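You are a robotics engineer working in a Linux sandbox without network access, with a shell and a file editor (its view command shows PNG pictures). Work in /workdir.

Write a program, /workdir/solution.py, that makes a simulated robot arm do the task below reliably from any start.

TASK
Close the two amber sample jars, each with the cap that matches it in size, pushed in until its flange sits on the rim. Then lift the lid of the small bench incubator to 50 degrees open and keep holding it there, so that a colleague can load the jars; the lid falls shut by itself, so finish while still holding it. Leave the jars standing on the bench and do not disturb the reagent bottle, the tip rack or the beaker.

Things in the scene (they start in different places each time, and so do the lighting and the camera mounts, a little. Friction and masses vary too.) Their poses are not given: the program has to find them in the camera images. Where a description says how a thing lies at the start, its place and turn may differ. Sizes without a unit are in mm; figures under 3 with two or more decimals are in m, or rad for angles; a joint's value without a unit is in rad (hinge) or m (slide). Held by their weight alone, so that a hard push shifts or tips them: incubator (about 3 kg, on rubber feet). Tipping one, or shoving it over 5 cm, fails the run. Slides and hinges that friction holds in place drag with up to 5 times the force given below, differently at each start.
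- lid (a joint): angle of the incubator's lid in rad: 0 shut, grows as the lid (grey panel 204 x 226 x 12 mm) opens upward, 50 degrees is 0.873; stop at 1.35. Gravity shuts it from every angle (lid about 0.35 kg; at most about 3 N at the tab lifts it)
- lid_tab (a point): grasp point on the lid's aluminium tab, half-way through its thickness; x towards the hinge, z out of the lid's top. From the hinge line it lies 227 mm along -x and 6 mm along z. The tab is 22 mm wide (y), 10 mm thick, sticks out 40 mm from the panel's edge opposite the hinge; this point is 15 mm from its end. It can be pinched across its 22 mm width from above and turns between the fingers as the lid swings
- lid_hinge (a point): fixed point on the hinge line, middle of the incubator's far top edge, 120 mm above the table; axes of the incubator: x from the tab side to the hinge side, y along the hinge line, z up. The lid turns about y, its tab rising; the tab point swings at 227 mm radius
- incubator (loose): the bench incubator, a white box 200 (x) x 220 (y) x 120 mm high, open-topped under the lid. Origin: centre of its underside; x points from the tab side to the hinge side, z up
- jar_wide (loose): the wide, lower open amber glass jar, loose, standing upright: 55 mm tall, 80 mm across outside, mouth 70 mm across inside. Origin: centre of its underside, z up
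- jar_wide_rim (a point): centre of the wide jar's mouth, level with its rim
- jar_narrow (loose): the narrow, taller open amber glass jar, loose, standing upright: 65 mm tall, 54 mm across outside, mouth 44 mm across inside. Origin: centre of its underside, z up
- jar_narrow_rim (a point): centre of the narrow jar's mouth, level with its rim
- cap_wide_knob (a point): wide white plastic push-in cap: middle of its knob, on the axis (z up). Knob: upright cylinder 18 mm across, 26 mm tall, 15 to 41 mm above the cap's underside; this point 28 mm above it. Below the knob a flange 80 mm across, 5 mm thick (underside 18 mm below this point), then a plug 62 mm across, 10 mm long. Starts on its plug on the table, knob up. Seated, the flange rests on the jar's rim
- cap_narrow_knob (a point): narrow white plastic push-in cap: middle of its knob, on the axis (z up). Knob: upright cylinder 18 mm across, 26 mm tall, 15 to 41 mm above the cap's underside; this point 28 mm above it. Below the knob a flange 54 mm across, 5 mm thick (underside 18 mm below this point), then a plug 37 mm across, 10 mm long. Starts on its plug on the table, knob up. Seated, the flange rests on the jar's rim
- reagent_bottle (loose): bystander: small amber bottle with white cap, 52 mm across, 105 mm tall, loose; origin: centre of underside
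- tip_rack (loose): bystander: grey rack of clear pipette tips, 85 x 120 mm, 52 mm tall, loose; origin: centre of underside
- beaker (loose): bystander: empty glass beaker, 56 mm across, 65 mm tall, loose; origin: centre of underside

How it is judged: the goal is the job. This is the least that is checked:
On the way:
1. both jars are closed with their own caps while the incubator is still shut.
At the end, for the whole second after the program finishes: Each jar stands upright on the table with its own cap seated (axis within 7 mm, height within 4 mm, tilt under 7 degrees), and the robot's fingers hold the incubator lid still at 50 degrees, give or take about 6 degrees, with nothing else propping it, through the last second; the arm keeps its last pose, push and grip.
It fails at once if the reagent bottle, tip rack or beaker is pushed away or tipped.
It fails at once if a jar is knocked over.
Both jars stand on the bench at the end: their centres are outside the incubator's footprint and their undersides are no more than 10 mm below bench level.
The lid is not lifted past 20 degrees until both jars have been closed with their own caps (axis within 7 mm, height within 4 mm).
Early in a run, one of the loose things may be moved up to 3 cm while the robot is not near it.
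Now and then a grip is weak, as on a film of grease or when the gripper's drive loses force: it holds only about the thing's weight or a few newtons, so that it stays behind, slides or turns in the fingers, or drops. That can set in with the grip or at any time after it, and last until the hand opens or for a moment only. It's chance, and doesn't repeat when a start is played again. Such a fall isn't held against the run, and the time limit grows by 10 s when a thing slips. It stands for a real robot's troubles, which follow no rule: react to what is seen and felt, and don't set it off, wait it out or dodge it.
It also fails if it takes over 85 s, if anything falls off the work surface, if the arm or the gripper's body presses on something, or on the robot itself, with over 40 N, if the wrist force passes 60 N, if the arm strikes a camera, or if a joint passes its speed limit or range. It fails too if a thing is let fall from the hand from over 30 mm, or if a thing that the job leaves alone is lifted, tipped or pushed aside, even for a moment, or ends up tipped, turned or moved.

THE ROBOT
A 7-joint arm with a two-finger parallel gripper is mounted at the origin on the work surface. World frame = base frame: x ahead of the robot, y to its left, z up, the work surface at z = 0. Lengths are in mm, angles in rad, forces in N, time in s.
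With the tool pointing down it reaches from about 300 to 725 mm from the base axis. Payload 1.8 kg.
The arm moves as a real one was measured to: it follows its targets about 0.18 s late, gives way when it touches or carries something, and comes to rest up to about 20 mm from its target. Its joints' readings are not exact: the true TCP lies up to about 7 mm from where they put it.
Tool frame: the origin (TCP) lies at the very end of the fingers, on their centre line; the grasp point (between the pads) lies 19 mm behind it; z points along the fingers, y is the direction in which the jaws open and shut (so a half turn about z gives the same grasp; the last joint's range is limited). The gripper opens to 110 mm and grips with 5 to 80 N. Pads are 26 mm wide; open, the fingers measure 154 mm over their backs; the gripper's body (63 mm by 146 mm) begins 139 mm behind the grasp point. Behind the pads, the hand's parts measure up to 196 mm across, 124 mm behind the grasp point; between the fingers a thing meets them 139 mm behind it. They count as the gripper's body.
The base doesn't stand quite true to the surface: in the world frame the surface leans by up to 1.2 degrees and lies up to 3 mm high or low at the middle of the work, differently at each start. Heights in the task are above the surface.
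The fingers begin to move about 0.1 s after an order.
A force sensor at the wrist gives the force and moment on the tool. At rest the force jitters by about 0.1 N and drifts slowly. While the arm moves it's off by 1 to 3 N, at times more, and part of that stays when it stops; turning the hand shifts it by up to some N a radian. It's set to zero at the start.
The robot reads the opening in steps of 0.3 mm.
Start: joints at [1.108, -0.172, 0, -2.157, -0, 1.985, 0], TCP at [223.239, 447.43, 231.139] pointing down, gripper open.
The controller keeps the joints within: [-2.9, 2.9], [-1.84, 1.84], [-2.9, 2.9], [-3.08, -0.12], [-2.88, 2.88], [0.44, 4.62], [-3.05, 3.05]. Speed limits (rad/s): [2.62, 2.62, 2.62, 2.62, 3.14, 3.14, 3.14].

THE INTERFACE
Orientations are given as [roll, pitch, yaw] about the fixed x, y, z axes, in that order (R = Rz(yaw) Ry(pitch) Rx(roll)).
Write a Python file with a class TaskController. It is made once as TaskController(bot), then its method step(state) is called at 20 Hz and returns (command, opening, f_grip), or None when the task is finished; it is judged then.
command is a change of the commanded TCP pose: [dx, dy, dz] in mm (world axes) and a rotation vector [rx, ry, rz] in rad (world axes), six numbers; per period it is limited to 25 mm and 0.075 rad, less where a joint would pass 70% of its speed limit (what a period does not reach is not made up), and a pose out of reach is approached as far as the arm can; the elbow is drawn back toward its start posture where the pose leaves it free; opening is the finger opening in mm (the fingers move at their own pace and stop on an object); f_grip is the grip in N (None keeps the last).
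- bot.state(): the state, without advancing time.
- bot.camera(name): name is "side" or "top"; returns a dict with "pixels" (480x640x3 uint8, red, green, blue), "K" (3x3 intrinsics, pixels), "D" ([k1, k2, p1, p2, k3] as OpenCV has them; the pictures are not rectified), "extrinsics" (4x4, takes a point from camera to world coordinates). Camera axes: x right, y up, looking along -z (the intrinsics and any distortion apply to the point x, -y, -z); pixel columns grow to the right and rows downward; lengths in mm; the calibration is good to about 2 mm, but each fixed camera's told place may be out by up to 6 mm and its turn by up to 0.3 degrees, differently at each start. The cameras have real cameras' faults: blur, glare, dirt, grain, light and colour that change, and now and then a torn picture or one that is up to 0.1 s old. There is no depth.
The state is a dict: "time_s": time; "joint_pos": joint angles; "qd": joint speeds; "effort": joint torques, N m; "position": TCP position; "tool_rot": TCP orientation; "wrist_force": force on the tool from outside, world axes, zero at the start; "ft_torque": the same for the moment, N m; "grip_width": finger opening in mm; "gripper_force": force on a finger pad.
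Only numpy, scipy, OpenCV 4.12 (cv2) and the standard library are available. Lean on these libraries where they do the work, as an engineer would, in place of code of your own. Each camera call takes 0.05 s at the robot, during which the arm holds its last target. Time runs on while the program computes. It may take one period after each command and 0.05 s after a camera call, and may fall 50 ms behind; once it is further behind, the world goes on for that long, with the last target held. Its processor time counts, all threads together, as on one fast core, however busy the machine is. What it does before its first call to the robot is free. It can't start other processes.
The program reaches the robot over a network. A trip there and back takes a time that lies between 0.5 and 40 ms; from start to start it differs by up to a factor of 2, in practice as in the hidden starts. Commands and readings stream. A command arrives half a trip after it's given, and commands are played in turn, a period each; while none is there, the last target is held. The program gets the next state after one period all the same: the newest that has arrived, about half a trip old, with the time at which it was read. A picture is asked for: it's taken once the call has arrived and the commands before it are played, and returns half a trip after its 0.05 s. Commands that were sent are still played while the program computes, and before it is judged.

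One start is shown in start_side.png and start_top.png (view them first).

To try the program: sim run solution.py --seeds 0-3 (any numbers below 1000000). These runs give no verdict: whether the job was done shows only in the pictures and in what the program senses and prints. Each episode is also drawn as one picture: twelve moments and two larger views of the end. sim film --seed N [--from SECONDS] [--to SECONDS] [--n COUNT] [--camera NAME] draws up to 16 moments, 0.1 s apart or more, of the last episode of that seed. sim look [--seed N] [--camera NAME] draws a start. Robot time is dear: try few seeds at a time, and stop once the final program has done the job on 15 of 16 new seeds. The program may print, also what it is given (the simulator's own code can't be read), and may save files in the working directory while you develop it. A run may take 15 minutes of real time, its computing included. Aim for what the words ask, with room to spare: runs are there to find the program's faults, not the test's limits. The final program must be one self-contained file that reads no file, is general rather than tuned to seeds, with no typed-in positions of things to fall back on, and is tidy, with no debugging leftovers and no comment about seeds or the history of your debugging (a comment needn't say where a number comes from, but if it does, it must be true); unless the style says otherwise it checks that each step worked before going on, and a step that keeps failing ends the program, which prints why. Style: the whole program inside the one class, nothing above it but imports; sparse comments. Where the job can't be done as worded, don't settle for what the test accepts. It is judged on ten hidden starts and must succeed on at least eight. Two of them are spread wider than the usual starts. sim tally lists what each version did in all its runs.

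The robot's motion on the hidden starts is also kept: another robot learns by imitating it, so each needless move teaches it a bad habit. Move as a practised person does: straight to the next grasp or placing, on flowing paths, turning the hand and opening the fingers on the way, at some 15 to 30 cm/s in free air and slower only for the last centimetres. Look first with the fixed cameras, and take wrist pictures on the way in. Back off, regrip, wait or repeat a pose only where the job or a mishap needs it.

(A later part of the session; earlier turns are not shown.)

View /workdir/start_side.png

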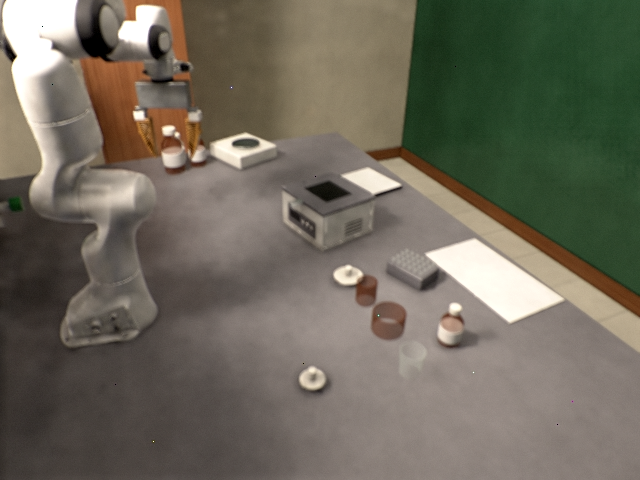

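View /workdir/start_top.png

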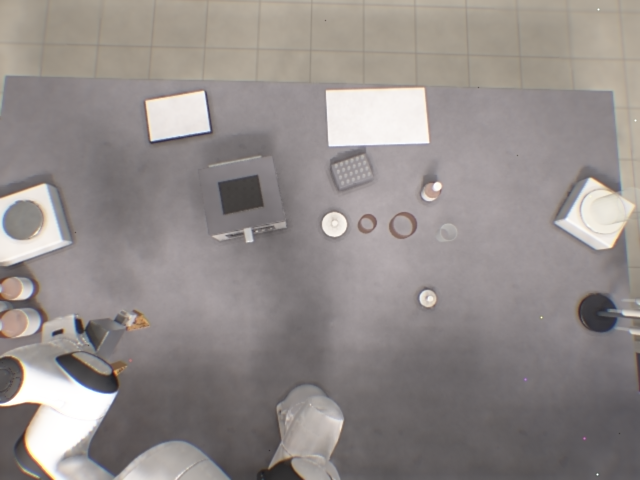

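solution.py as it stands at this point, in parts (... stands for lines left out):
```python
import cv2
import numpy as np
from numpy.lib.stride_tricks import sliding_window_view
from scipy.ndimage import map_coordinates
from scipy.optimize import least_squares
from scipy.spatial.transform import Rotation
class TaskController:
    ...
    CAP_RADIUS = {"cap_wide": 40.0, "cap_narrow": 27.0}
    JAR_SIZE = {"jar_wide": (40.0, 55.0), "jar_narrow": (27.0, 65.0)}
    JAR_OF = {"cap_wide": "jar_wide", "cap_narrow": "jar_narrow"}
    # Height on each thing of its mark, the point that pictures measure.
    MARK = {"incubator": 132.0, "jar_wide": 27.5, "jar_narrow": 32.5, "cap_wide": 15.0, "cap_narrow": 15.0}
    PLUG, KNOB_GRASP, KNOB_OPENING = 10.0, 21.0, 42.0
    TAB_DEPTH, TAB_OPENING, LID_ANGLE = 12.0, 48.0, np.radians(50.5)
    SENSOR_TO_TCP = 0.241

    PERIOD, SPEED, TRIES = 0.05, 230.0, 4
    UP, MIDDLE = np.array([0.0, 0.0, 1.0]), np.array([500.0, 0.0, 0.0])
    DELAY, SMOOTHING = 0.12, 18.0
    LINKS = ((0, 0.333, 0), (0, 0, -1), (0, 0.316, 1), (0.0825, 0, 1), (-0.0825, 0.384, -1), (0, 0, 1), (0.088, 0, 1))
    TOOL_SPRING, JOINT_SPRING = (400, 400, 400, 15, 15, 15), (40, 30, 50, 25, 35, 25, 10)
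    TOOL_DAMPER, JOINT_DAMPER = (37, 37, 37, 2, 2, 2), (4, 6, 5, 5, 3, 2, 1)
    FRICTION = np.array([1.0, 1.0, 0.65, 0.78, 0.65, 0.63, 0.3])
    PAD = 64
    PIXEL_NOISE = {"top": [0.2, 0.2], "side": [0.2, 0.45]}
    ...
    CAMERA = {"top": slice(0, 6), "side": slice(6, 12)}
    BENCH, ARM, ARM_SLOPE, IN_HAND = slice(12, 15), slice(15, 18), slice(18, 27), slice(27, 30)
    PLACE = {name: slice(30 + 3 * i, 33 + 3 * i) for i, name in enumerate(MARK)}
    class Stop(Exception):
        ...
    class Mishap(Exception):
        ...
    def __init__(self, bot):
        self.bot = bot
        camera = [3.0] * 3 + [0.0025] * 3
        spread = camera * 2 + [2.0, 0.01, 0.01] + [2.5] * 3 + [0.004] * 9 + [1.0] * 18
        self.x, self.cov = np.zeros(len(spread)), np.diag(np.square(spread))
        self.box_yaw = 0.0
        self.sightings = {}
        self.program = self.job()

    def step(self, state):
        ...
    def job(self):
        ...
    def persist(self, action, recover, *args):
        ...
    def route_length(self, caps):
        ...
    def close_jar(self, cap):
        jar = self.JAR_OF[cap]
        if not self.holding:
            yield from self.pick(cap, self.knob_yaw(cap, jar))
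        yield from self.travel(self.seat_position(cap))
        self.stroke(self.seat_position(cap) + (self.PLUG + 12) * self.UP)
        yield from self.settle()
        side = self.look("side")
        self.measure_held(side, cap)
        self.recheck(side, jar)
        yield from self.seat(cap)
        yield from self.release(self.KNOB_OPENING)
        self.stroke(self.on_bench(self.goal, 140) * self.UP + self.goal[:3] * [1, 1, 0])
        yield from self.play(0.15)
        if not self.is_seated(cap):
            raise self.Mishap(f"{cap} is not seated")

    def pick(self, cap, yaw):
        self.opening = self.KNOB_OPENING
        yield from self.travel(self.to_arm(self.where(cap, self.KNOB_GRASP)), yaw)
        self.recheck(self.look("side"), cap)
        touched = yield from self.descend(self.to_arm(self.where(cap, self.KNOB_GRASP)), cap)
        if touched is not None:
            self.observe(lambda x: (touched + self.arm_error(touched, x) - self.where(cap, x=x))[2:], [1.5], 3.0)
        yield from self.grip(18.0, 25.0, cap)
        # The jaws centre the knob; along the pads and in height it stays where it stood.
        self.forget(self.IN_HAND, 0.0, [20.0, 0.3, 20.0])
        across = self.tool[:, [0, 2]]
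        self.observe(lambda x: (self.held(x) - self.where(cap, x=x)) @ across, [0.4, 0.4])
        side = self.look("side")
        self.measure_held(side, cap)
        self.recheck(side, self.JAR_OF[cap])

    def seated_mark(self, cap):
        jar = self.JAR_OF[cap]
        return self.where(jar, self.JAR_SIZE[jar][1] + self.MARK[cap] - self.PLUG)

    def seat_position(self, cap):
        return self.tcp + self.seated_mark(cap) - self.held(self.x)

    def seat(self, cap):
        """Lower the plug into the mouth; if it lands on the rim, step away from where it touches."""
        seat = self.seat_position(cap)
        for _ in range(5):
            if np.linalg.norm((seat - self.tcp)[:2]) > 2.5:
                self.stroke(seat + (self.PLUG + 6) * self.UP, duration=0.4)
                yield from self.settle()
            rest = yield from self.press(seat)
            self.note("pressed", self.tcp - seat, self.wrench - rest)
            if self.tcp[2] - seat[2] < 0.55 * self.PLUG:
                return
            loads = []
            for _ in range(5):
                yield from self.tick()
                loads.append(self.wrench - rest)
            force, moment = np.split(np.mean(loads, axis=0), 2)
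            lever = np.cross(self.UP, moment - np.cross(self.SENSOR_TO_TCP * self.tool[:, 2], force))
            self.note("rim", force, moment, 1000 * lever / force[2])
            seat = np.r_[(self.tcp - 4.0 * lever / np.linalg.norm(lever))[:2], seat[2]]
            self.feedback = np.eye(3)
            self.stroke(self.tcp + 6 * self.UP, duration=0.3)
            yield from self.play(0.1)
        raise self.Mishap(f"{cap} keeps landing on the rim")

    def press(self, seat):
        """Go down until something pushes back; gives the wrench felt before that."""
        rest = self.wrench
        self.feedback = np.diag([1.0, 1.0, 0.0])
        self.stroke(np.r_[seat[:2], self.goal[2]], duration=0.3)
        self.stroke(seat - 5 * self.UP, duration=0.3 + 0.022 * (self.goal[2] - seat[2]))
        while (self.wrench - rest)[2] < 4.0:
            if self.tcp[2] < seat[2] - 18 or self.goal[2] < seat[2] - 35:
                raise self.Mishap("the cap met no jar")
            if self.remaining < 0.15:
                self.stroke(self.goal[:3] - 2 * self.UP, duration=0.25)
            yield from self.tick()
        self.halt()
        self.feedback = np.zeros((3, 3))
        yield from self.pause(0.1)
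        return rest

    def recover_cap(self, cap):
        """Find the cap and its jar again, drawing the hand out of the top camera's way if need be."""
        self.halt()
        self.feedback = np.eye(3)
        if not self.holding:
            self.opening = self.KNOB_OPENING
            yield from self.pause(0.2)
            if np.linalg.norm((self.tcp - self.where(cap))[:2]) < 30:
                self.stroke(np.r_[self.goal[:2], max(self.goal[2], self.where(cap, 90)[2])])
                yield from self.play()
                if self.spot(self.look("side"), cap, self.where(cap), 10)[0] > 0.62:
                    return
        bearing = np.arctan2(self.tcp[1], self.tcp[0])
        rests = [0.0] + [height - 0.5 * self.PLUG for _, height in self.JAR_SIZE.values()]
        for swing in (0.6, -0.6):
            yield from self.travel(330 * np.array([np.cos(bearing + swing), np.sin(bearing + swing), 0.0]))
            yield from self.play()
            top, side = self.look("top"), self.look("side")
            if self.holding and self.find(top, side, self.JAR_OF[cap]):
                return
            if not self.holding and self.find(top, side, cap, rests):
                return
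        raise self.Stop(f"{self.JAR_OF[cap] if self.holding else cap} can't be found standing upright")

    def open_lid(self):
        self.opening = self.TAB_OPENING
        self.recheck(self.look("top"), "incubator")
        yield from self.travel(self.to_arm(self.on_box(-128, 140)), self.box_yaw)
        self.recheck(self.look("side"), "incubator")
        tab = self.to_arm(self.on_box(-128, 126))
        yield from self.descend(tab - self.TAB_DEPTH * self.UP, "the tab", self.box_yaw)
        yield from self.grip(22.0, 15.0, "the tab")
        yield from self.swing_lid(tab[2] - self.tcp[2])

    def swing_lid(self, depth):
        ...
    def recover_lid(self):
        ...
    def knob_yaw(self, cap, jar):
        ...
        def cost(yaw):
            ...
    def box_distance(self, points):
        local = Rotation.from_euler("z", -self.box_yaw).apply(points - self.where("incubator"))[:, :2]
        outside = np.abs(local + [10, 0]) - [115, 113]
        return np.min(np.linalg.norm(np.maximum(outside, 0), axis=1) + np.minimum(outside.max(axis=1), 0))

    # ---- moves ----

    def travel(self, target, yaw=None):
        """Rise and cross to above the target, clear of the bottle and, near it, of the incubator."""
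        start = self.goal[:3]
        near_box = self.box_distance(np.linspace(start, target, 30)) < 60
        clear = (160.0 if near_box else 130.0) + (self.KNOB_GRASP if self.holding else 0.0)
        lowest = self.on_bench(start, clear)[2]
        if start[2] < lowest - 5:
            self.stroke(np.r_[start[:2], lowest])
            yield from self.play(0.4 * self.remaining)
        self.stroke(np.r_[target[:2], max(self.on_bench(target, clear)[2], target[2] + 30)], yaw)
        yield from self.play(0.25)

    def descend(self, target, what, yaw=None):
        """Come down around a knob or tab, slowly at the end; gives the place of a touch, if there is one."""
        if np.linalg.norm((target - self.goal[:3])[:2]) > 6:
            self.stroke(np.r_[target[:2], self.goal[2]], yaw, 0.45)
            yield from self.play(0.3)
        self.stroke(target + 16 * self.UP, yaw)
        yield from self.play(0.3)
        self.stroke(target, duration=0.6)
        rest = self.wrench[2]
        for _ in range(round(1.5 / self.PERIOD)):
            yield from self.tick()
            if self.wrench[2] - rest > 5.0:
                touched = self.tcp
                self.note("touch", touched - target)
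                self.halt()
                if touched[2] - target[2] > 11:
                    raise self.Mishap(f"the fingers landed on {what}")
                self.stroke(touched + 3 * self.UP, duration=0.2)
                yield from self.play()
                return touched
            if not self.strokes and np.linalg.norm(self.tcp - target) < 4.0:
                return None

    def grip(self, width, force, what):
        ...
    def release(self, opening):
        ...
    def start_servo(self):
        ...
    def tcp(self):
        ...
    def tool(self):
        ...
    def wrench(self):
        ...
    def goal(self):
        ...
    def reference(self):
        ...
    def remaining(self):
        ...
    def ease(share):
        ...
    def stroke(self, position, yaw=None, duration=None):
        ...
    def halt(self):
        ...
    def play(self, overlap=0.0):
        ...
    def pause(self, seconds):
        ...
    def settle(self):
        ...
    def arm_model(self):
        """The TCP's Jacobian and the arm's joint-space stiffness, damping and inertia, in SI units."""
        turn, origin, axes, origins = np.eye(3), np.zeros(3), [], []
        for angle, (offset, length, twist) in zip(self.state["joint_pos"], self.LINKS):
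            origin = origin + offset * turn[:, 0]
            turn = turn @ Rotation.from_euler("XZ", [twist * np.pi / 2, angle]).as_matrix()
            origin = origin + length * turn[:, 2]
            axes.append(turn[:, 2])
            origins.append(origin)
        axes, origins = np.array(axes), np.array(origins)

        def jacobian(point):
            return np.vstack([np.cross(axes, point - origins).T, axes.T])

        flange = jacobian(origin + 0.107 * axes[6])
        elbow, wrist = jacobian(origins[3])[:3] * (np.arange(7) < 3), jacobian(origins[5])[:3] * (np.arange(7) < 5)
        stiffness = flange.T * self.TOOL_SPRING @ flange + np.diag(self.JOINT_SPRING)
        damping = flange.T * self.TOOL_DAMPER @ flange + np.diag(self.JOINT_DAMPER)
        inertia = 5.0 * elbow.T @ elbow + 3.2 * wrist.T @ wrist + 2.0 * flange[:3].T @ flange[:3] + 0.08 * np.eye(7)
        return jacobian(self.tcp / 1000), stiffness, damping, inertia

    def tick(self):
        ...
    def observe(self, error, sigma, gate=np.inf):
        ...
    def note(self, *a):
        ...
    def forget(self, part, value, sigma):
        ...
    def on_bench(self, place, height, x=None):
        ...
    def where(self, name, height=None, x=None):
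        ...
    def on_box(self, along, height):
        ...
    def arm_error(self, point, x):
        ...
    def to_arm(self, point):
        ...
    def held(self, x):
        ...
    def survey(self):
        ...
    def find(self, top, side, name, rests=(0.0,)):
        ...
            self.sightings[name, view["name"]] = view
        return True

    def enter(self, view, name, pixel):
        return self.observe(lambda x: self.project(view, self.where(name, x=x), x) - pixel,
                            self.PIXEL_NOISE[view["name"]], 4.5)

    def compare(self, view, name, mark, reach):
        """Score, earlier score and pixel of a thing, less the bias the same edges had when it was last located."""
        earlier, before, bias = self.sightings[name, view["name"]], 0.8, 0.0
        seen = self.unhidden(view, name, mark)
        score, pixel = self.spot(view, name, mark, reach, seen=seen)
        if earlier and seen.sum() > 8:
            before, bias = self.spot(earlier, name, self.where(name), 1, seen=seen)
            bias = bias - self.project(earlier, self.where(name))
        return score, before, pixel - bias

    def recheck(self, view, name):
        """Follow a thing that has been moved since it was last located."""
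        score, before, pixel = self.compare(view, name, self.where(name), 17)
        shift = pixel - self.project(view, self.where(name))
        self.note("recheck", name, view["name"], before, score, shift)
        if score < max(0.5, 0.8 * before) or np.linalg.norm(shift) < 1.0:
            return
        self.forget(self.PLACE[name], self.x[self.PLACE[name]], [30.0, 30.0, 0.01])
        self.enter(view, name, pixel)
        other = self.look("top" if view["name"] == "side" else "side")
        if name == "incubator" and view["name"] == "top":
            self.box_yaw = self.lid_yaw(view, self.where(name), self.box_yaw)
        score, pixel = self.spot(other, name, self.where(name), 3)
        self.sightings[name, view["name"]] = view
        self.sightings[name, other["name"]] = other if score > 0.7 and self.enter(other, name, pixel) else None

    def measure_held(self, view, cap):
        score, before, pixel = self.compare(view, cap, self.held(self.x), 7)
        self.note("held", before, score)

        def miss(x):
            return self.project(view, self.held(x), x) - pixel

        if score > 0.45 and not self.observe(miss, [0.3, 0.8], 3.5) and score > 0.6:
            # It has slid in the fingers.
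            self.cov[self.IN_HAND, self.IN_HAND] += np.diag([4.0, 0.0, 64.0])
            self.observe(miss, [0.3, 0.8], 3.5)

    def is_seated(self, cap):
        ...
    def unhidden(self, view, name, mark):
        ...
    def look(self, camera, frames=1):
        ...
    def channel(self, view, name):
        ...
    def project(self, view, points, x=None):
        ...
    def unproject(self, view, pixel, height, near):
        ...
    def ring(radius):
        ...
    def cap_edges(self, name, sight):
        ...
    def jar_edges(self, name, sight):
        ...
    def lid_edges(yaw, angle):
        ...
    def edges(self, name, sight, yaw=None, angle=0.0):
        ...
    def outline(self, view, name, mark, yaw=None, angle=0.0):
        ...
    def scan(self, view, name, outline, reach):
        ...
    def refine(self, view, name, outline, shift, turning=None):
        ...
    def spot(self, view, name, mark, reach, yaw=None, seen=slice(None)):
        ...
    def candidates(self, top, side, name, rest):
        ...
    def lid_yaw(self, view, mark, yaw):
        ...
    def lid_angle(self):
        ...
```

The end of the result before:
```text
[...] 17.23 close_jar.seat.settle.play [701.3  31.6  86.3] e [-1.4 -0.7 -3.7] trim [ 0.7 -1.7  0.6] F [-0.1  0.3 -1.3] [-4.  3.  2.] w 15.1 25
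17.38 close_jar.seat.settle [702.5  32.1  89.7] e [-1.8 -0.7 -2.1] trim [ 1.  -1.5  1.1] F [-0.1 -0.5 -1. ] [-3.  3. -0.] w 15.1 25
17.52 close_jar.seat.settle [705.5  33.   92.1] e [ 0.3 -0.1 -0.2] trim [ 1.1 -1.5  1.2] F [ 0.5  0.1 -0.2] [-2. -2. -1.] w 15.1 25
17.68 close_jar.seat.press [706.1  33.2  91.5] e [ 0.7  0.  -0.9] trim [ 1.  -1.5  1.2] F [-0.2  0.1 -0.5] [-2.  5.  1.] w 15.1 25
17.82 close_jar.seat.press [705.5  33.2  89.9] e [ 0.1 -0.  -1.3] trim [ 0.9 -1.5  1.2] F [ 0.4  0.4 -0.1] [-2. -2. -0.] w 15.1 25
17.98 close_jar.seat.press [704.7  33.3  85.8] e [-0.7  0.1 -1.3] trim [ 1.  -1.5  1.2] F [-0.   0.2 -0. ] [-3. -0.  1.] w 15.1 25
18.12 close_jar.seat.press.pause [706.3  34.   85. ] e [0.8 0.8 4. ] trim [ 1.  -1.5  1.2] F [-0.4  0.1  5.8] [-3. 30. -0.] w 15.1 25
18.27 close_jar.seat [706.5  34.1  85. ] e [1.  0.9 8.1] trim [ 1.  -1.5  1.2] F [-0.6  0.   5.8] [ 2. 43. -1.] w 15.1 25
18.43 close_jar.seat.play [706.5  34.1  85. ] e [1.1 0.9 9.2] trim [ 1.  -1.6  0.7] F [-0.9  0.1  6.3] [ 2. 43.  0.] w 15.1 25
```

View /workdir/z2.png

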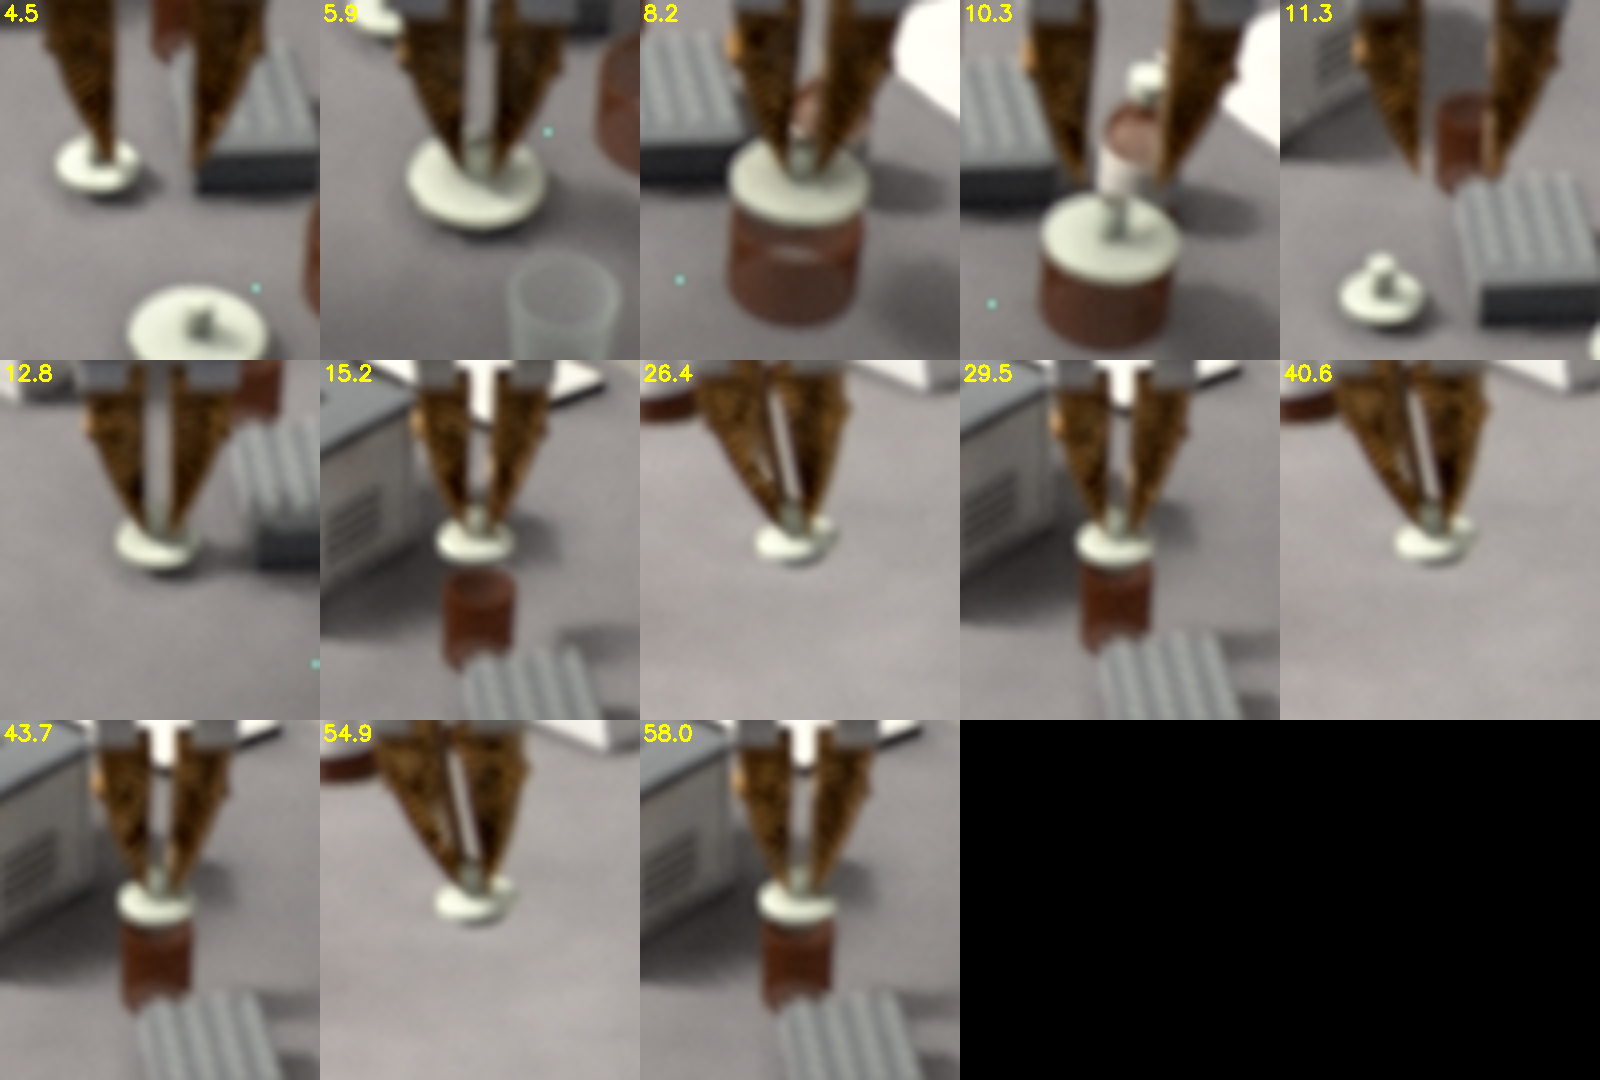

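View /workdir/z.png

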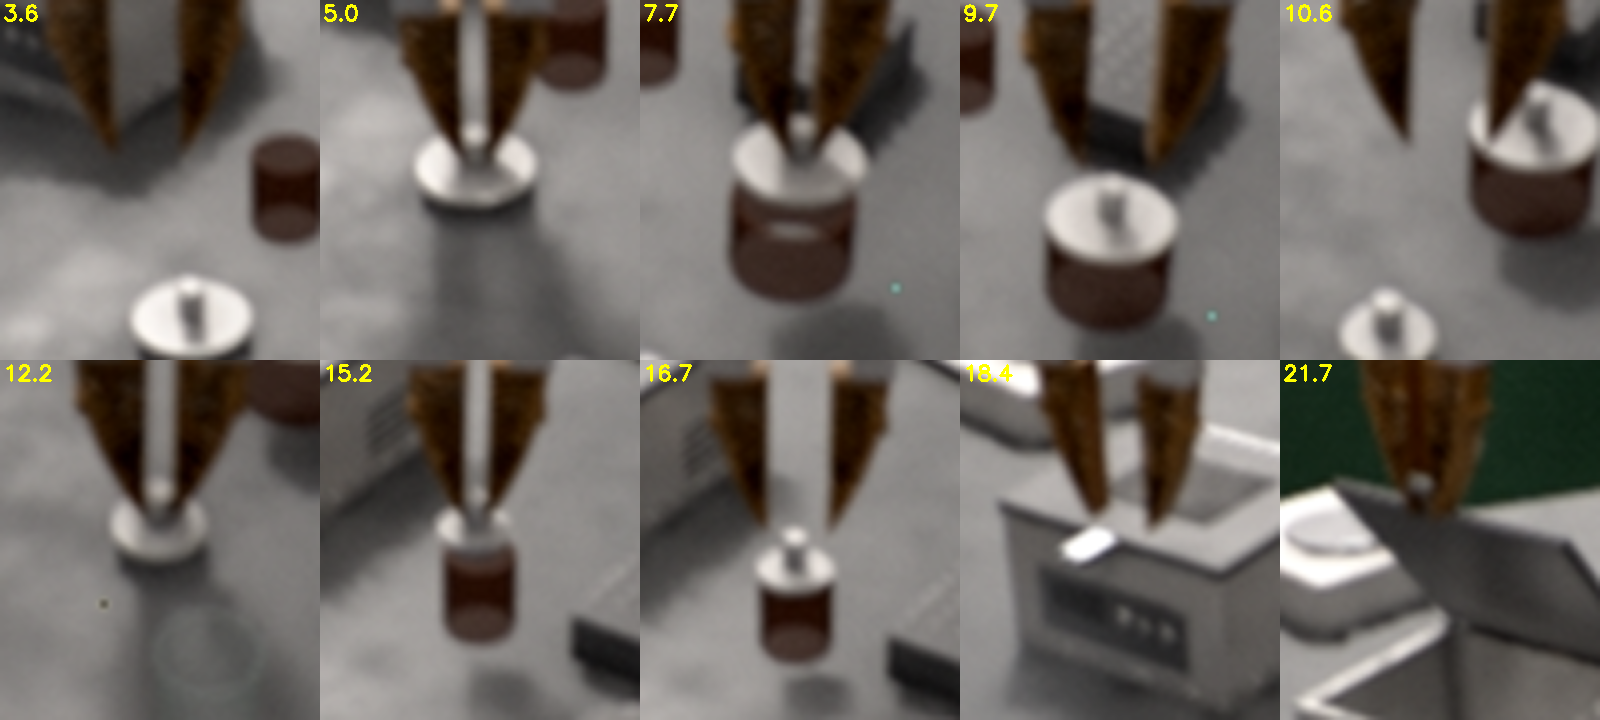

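```bash
cd /workdir; cat > ed.py <<'E'
s=open('solution.py').read()
def rep(a,b,new):
    global s
    i=s.index(a);j=s.index(b,i);s=s[:i]+new+s[j:]
def sub(a,b):
    global s
    assert s.count(a)==1,(s.count(a),a);s=s.replace(a,b)
def save():
    open('solution.py','w').write(s);open('dbg.py','w').write(s+open('dbg_tail.py').read())
E
python3 - <<'E'
from ed import *
sub("\n    SENSOR_TO_TCP = 0.241","")
sub("[0.004] * 9","[0.006] * 9")
sub("5.0 * elbow.T @ elbow + 3.2 * wrist.T @ wrist + 2.0 * flange[:3].T @ flange[:3] + 0.08 * np.eye(7)","6.0 * elbow.T @ elbow + 4.0 * wrist.T @ wrist + 2.5 * flange[:3].T @ flange[:3] + 0.1 * np.eye(7)")
rep("    def seat(","    def recover_cap",'''    def seat(self, cap):
        """Lower the plug into the mouth. If it lands on the rim, look again, then try either side of the aim."""
        sight = (self.held(self.x) - self.side_camera) * [1, 1, 0]
        sight /= np.linalg.norm(sight)
        for along, across in self.SEAT_SEARCH:
            seat = self.seat_position(cap) + along * sight + across * np.cross(self.UP, sight)
            if np.linalg.norm((seat - self.tcp)[:2]) > 3.5:
                self.stroke(np.r_[seat[:2], self.goal[2]], duration=0.35)
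                yield from self.play(0.1)
            yield from self.press(seat)
            self.note("pressed", self.tcp - seat, self.wrench)
            raised = self.PLUG if self.tcp[2] - seat[2] > 0.55 * self.PLUG else 0.0
            if not along and not across:
                self.observe(lambda x: (self.held(x) - self.seated_mark(cap, x))[2:] - raised, [1.2], 3.0)
            if not raised:
                return
            if not along and not across:
                aim = self.seat_position(cap)
                self.measure_held(self.look("side"), cap)
                sight *= np.copysign(1.0, (self.seat_position(cap) - self.tcp) @ sight)
            self.stroke(self.tcp + 6 * self.UP, duration=0.3)
            yield from self.play()
        raise self.Mishap(f"{cap} keeps landing on the rim")

    def press(self, seat):
        """Go down until something pushes back."""
        rest = self.wrench[2]
        self.feedback = np.diag([1.0, 1.0, 0.0])
        self.stroke(np.r_[seat[:2], self.goal[2]], duration=0.3)
        self.stroke(seat - 6 * self.UP, duration=0.3 + 0.022 * (self.goal[2] - seat[2]))
        while self.wrench[2] - rest < 4.5:
            if self.tcp[2] < seat[2] - 18 or self.goal[2] < seat[2] - 35:
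                raise self.Mishap("the cap met no jar")
            if self.remaining < 0.15:
                self.stroke(self.goal[:3] - 2 * self.UP, duration=0.25)
            yield from self.tick()
        self.halt()
        self.feedback = np.zeros((3, 3))
        yield from self.pause(0.1)
        self.feedback = np.diag([1.0, 1.0, 0.0])

'''.replace("                aim = self.seat_position(cap)\n",""))
sub("    PERIOD, SPEED","    SEAT_SEARCH = ((0, 0), (4, 0), (-4, 0), (9, 0), (-9, 0), (0, 5), (0, -5))\n\n    PERIOD, SPEED")
sub("def seated_mark(self, cap):","def seated_mark(self, cap, x=None):")
sub("self.MARK[cap] - self.PLUG)\n\n    def seat_pos","self.MARK[cap] - self.PLUG, x)\n\n    def seat_pos")
sub('''        self.measure_held(side, cap)
        self.recheck(side, self.JAR_OF[cap])
''','''        self.measure_held(side, cap)
        if not self.recheck(self.look("top"), self.JAR_OF[cap]):
            self.recheck(side, self.JAR_OF[cap])
''')
sub('''        self.opening = self.KNOB_OPENING
        yield from self.travel(self.to_arm(self.where(cap, self.KNOB_GRASP)), yaw)
''','''        self.opening = self.KNOB_OPENING + self.wider
        yield from self.travel(self.to_arm(self.where(cap, self.KNOB_GRASP)), yaw, 0.15)
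''')
sub("        self.opening = self.TAB_OPENING\n","        self.opening = self.TAB_OPENING + self.wider\n")
sub("self.on_box(-128, 140)), self.box_yaw)","self.on_box(-128, 140)), self.box_yaw, 0.15)")
sub("        self.box_yaw = 0.0\n","        self.box_yaw, self.wider = 0.0, 0.0\n")
sub('''                    raise self.Mishap(f"the fingers landed''','''                    self.wider = 16.0
                    raise self.Mishap(f"the fingers landed''')
sub("def travel(self, target, yaw=None):","def travel(self, target, yaw=None, overlap=0.25):")
sub("target[2] + 30)], yaw)\n        yield from self.play(0.25)","target[2] + 30)], yaw)\n        yield from self.play(overlap)")
rep("    def compare(","        self.forget(self.PLACE[name], self.x",'''    def compare(self, view, name, mark, reach):
        """Score, earlier score and pixel of a thing, less the bias the same edges had when it was last located."""
        earlier, before, bias = self.sightings[name, view["name"]], 0.8, 0.0
        seen = self.unhidden(view, name, mark)
        score, pixel = self.spot(view, name, mark, reach, seen=seen)
        unmoved = self.spot(view, name, mark, 0, seen=seen)
        if unmoved[0] > score - 0.12:
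            score, pixel = unmoved
        if earlier:
            before, bias = self.spot(earlier, name, self.where(name), 0, seen=seen)
            bias = bias - self.project(earlier, self.where(name))
        return score, before, pixel - bias

    def recheck(self, view, name):
        """Follow a thing that has been moved since it was last located; false if the view doesn't show it."""
        score, before, pixel = self.compare(view, name, self.where(name), 17)
        shift = pixel - self.project(view, self.where(name))
        self.note("recheck", name, view["name"], before, score, shift)
        if score < max(0.5, 0.8 * before):
            return False
        if np.linalg.norm(shift) < 1.0:
            return True
''')
sub('''other if score > 0.7 and self.enter(other, name, pixel) else None
''','''other if score > 0.6 and self.enter(other, name, pixel) else None
        return True
''')
sub('self.PIXEL_NOISE[view["name"]], 4.5)','self.PIXEL_NOISE[view["name"]], 3.8)')
sub('''        self.note("held", before, score)
''','''        self.note("held", before, score)
        self.cov[self.IN_HAND, self.IN_HAND] += np.diag([0.1, 0.5, 0.1])
''')
sub('''        self.recheck(self.look("top"), "incubator")
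        yield from''','''        self.recheck(self.look("top"), "incubator")
        yield from''')
save()
E
cat > run.sh <<'E'
#!/bin/bash
sim run ${2:-dbg.py} --seeds $1 > last.txt; cat last.txt >> all.txt
awk '!/ find | drawn,/ && !($2=="obs" && $NF<1.8)' last.txt
E
chmod +x run.sh; ./run.sh 1,3,4,12 || ./run.sh 1
```

```text
seed 1: ran (22.8 s, 0.51 s of it while the program computed)
  peaks (forces smoothed over 0.04 s; joint_speed as a share of its limit): {'wrist_N': 7.2, 'joint_speed': 0.39}
  printed:
    id 20420139
    0.21 obs [-3.57 -2.72] 2.27
    4.26 recheck cap_wide side 0.88 0.87 [ 0.06 -0.04]
    5.82 held 0.89 0.83
    5.82 obs [3.21 0.36] 1.82
    5.87 recheck jar_wide top 0.89 0.57 [-0.08 -0.04]
    5.87 recheck jar_wide side 0.87 0.85 [-0.   -0.09]
    8.12 held 0.89 0.87
    8.12 recheck jar_wide side 0.9 0.87 [ 0.04 -0.05]
    8.97 pressed [ 0.54  0.42 -0.72] [-0.08 -0.04  2.06 -0.01  0.08 -0.  ]
    9.67 seated 0.77 [-0.   -0.03]
    10.78 recheck cap_narrow side 0.69 0.69 [-0.02  0.02]
    12.38 held 0.87 0.63
    12.43 recheck jar_narrow top 0.9 0.9 [0.   0.01]
    14.63 held 0.87 0.83
    14.63 obs [ 1.11 -0.85] 2.06
    14.63 recheck jar_narrow side 0.65 0.64 [-0.07 -0.17]
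    15.73 pressed [ 0.01  0.03 -1.07] [-1.31  0.53  3.96  0.03  0.44  0.  ]
    16.38 seated 0.78 [0.32 0.32]
    16.43 recheck incubator top 0.85 0.76 [ 0.02 -0.08]
    18.13 recheck incubator side 0.67 0.53 [0.24 0.03]
    21.33 short 3.3 10.13 15.0 [-0.75 -1.21 -3.68 -0.65  0.68 -0.  ]
    21.44 lid [0.38 0.31] [48 26] [0.08 0.21]
    21.44 angle 52.0
    Both jars are closed and the lid is held open.
seed 3: ran (21.57 s, 0.54 s of it while the program computed)
  peaks (forces smoothed over 0.04 s; joint_speed as a share of its limit): {'wrist_N': 7.04, 'joint_speed': 0.38}
  printed:
    id 20420348
    3.65 recheck cap_narrow side 0.57 0.56 [0.04 0.06]
    5.31 held 0.8 0.53
    5.36 recheck jar_narrow top 0.88 0.87 [0.01 0.  ]
    7.61 held 0.78 0.59
    7.61 obs [1.72 0.28] 2.28
    7.61 recheck jar_narrow side 0.82 0.79 [-0.01 -0.02]
    8.61 pressed [0.13 0.26 5.4 ] [-1.12  0.22  4.41  0.02  0.42  0.  ]
    8.61 obs [5.42] 2.7
    9.26 seated 0.51 [1.87 0.11]
    10.07 recheck cap_wide side 0.83 0.82 [-7.25  2.1 ]
    Trying again: the fingers missed cap_wide.
    13.07 recheck cap_wide side 0.82 0.79 [0.9  0.04]
    Trying again: the fingers missed cap_wide.
    15.93 recheck cap_wide side 0.82 0.81 [ 0.42 -0.03]
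    Trying again: the fingers missed cap_wide.
    18.77 recheck cap_wide side 0.82 0.81 [ 0.39 -0.  ]
    Stopped: after 4 tries, the fingers missed cap_wide
seed 4: ran (23.46 s, 0.65 s of it while the program computed)
  peaks (forces smoothed over 0.04 s; joint_speed as a share of its limit): {'wrist_N': 7.09, 'joint_speed': 0.35}
  printed:
    id 20420252
    3.32 recheck cap_wide side 0.75 0.69 [-0.08 -0.03]
    4.97 held 0.77 0.68
    5.03 recheck jar_wide top 0.89 0.89 [ 0.01 -0.  ]
    8.32 held 0.77 0.51
    8.32 recheck jar_wide side 0.71 0.66 [ 0.06 -0.32]
    9.22 pressed [ 0.24 -0.07  0.72] [-1.25  0.81  7.2   0.22  0.59  0.01]
    9.93 seated 0.56 [ 0.28 -0.18]
    10.68 recheck cap_narrow side 0.64 0.56 [ 0.06 -0.13]
    12.28 held 0.75 0.61
    12.33 recheck jar_narrow top 0.89 0.88 [ 0.01 -0.01]
    14.89 held 0.74 0.48
    14.89 recheck jar_narrow side 0.72 0.69 [-0.12  0.06]
    15.79 pressed [ 0.38  0.11 -1.71] [-0.52  0.19  1.8  -0.03  0.1   0.  ]
    16.44 seated 0.49 [1.32 0.68]
    16.49 recheck incubator top 0.84 0.81 [-0.05 -0.02]
    18.80 recheck incubator side 0.49 0.42 [-0.1 -0.1]
    22.05 short 3.67 10.23 15.0 [-1.07 -0.86 -2.49 -0.33  0.74  0.  ]
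    22.16 lid [0.36 0.21] [46 52] [0.19 0.19]
    22.16 angle 52.0
    Both jars are closed and the lid is held open.
seed 12: ran (24.99 s, 0.76 s of it while the program computed)
  peaks (forces smoothed over 0.04 s; joint_speed as a share of its limit): {'wrist_N': 7.0, 'joint_speed': 0.41}
  printed:
    id 20420214
    0.21 obs [-0.04  3.1 ] 1.93
    3.88 recheck cap_wide side 0.87 0.83 [0.03 0.01]
    5.38 held 0.88 0.84
    5.38 obs [3.21 0.11] 1.97
    5.42 recheck jar_wide top 0.9 0.88 [ 0.01 -0.01]
    8.28 held 0.87 0.82
    8.28 recheck jar_wide side 0.89 0.85 [ 0.02 -0.1 ]
    9.33 pressed [ 1.22  0.61 -0.32] [-1.97  0.59  6.56  0.1   0.5   0.  ]
    10.03 seated 0.87 [ 0.5  -0.09]
    11.48 recheck cap_narrow side 0.8 0.66 [ 3.97 -7.09]
    13.28 held 0.68 0.77
    13.34 recheck jar_narrow top 0.89 0.86 [ 0.01 -0.02]
    16.14 held 0.69 0.81
    16.14 obs [ 2.19 -1.28] 3.18
    16.14 recheck jar_narrow side 0.9 0.86 [ 0.03 -0.15]
    17.29 pressed [ 0.45  0.04 -1.49] [-0.97  0.24  1.87 -0.05  0.14  0.  ]
    17.94 seated 0.69 [1.13 1.24]
    17.99 recheck incubator top 0.83 0.82 [-0.04 -0.01]
    20.34 recheck incubator side 0.67 0.61 [-0.1   0.02]
    23.49 short 3.35 10.29 14.97 [-1.42 -0.89 -4.51 -0.34  1.07 -0.08]
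    23.60 lid [0.47 0.38] [46 20] [0.06 0.14]
    23.60 angle 46.0
    Both jars are closed and the lid is held open.
4 run
```

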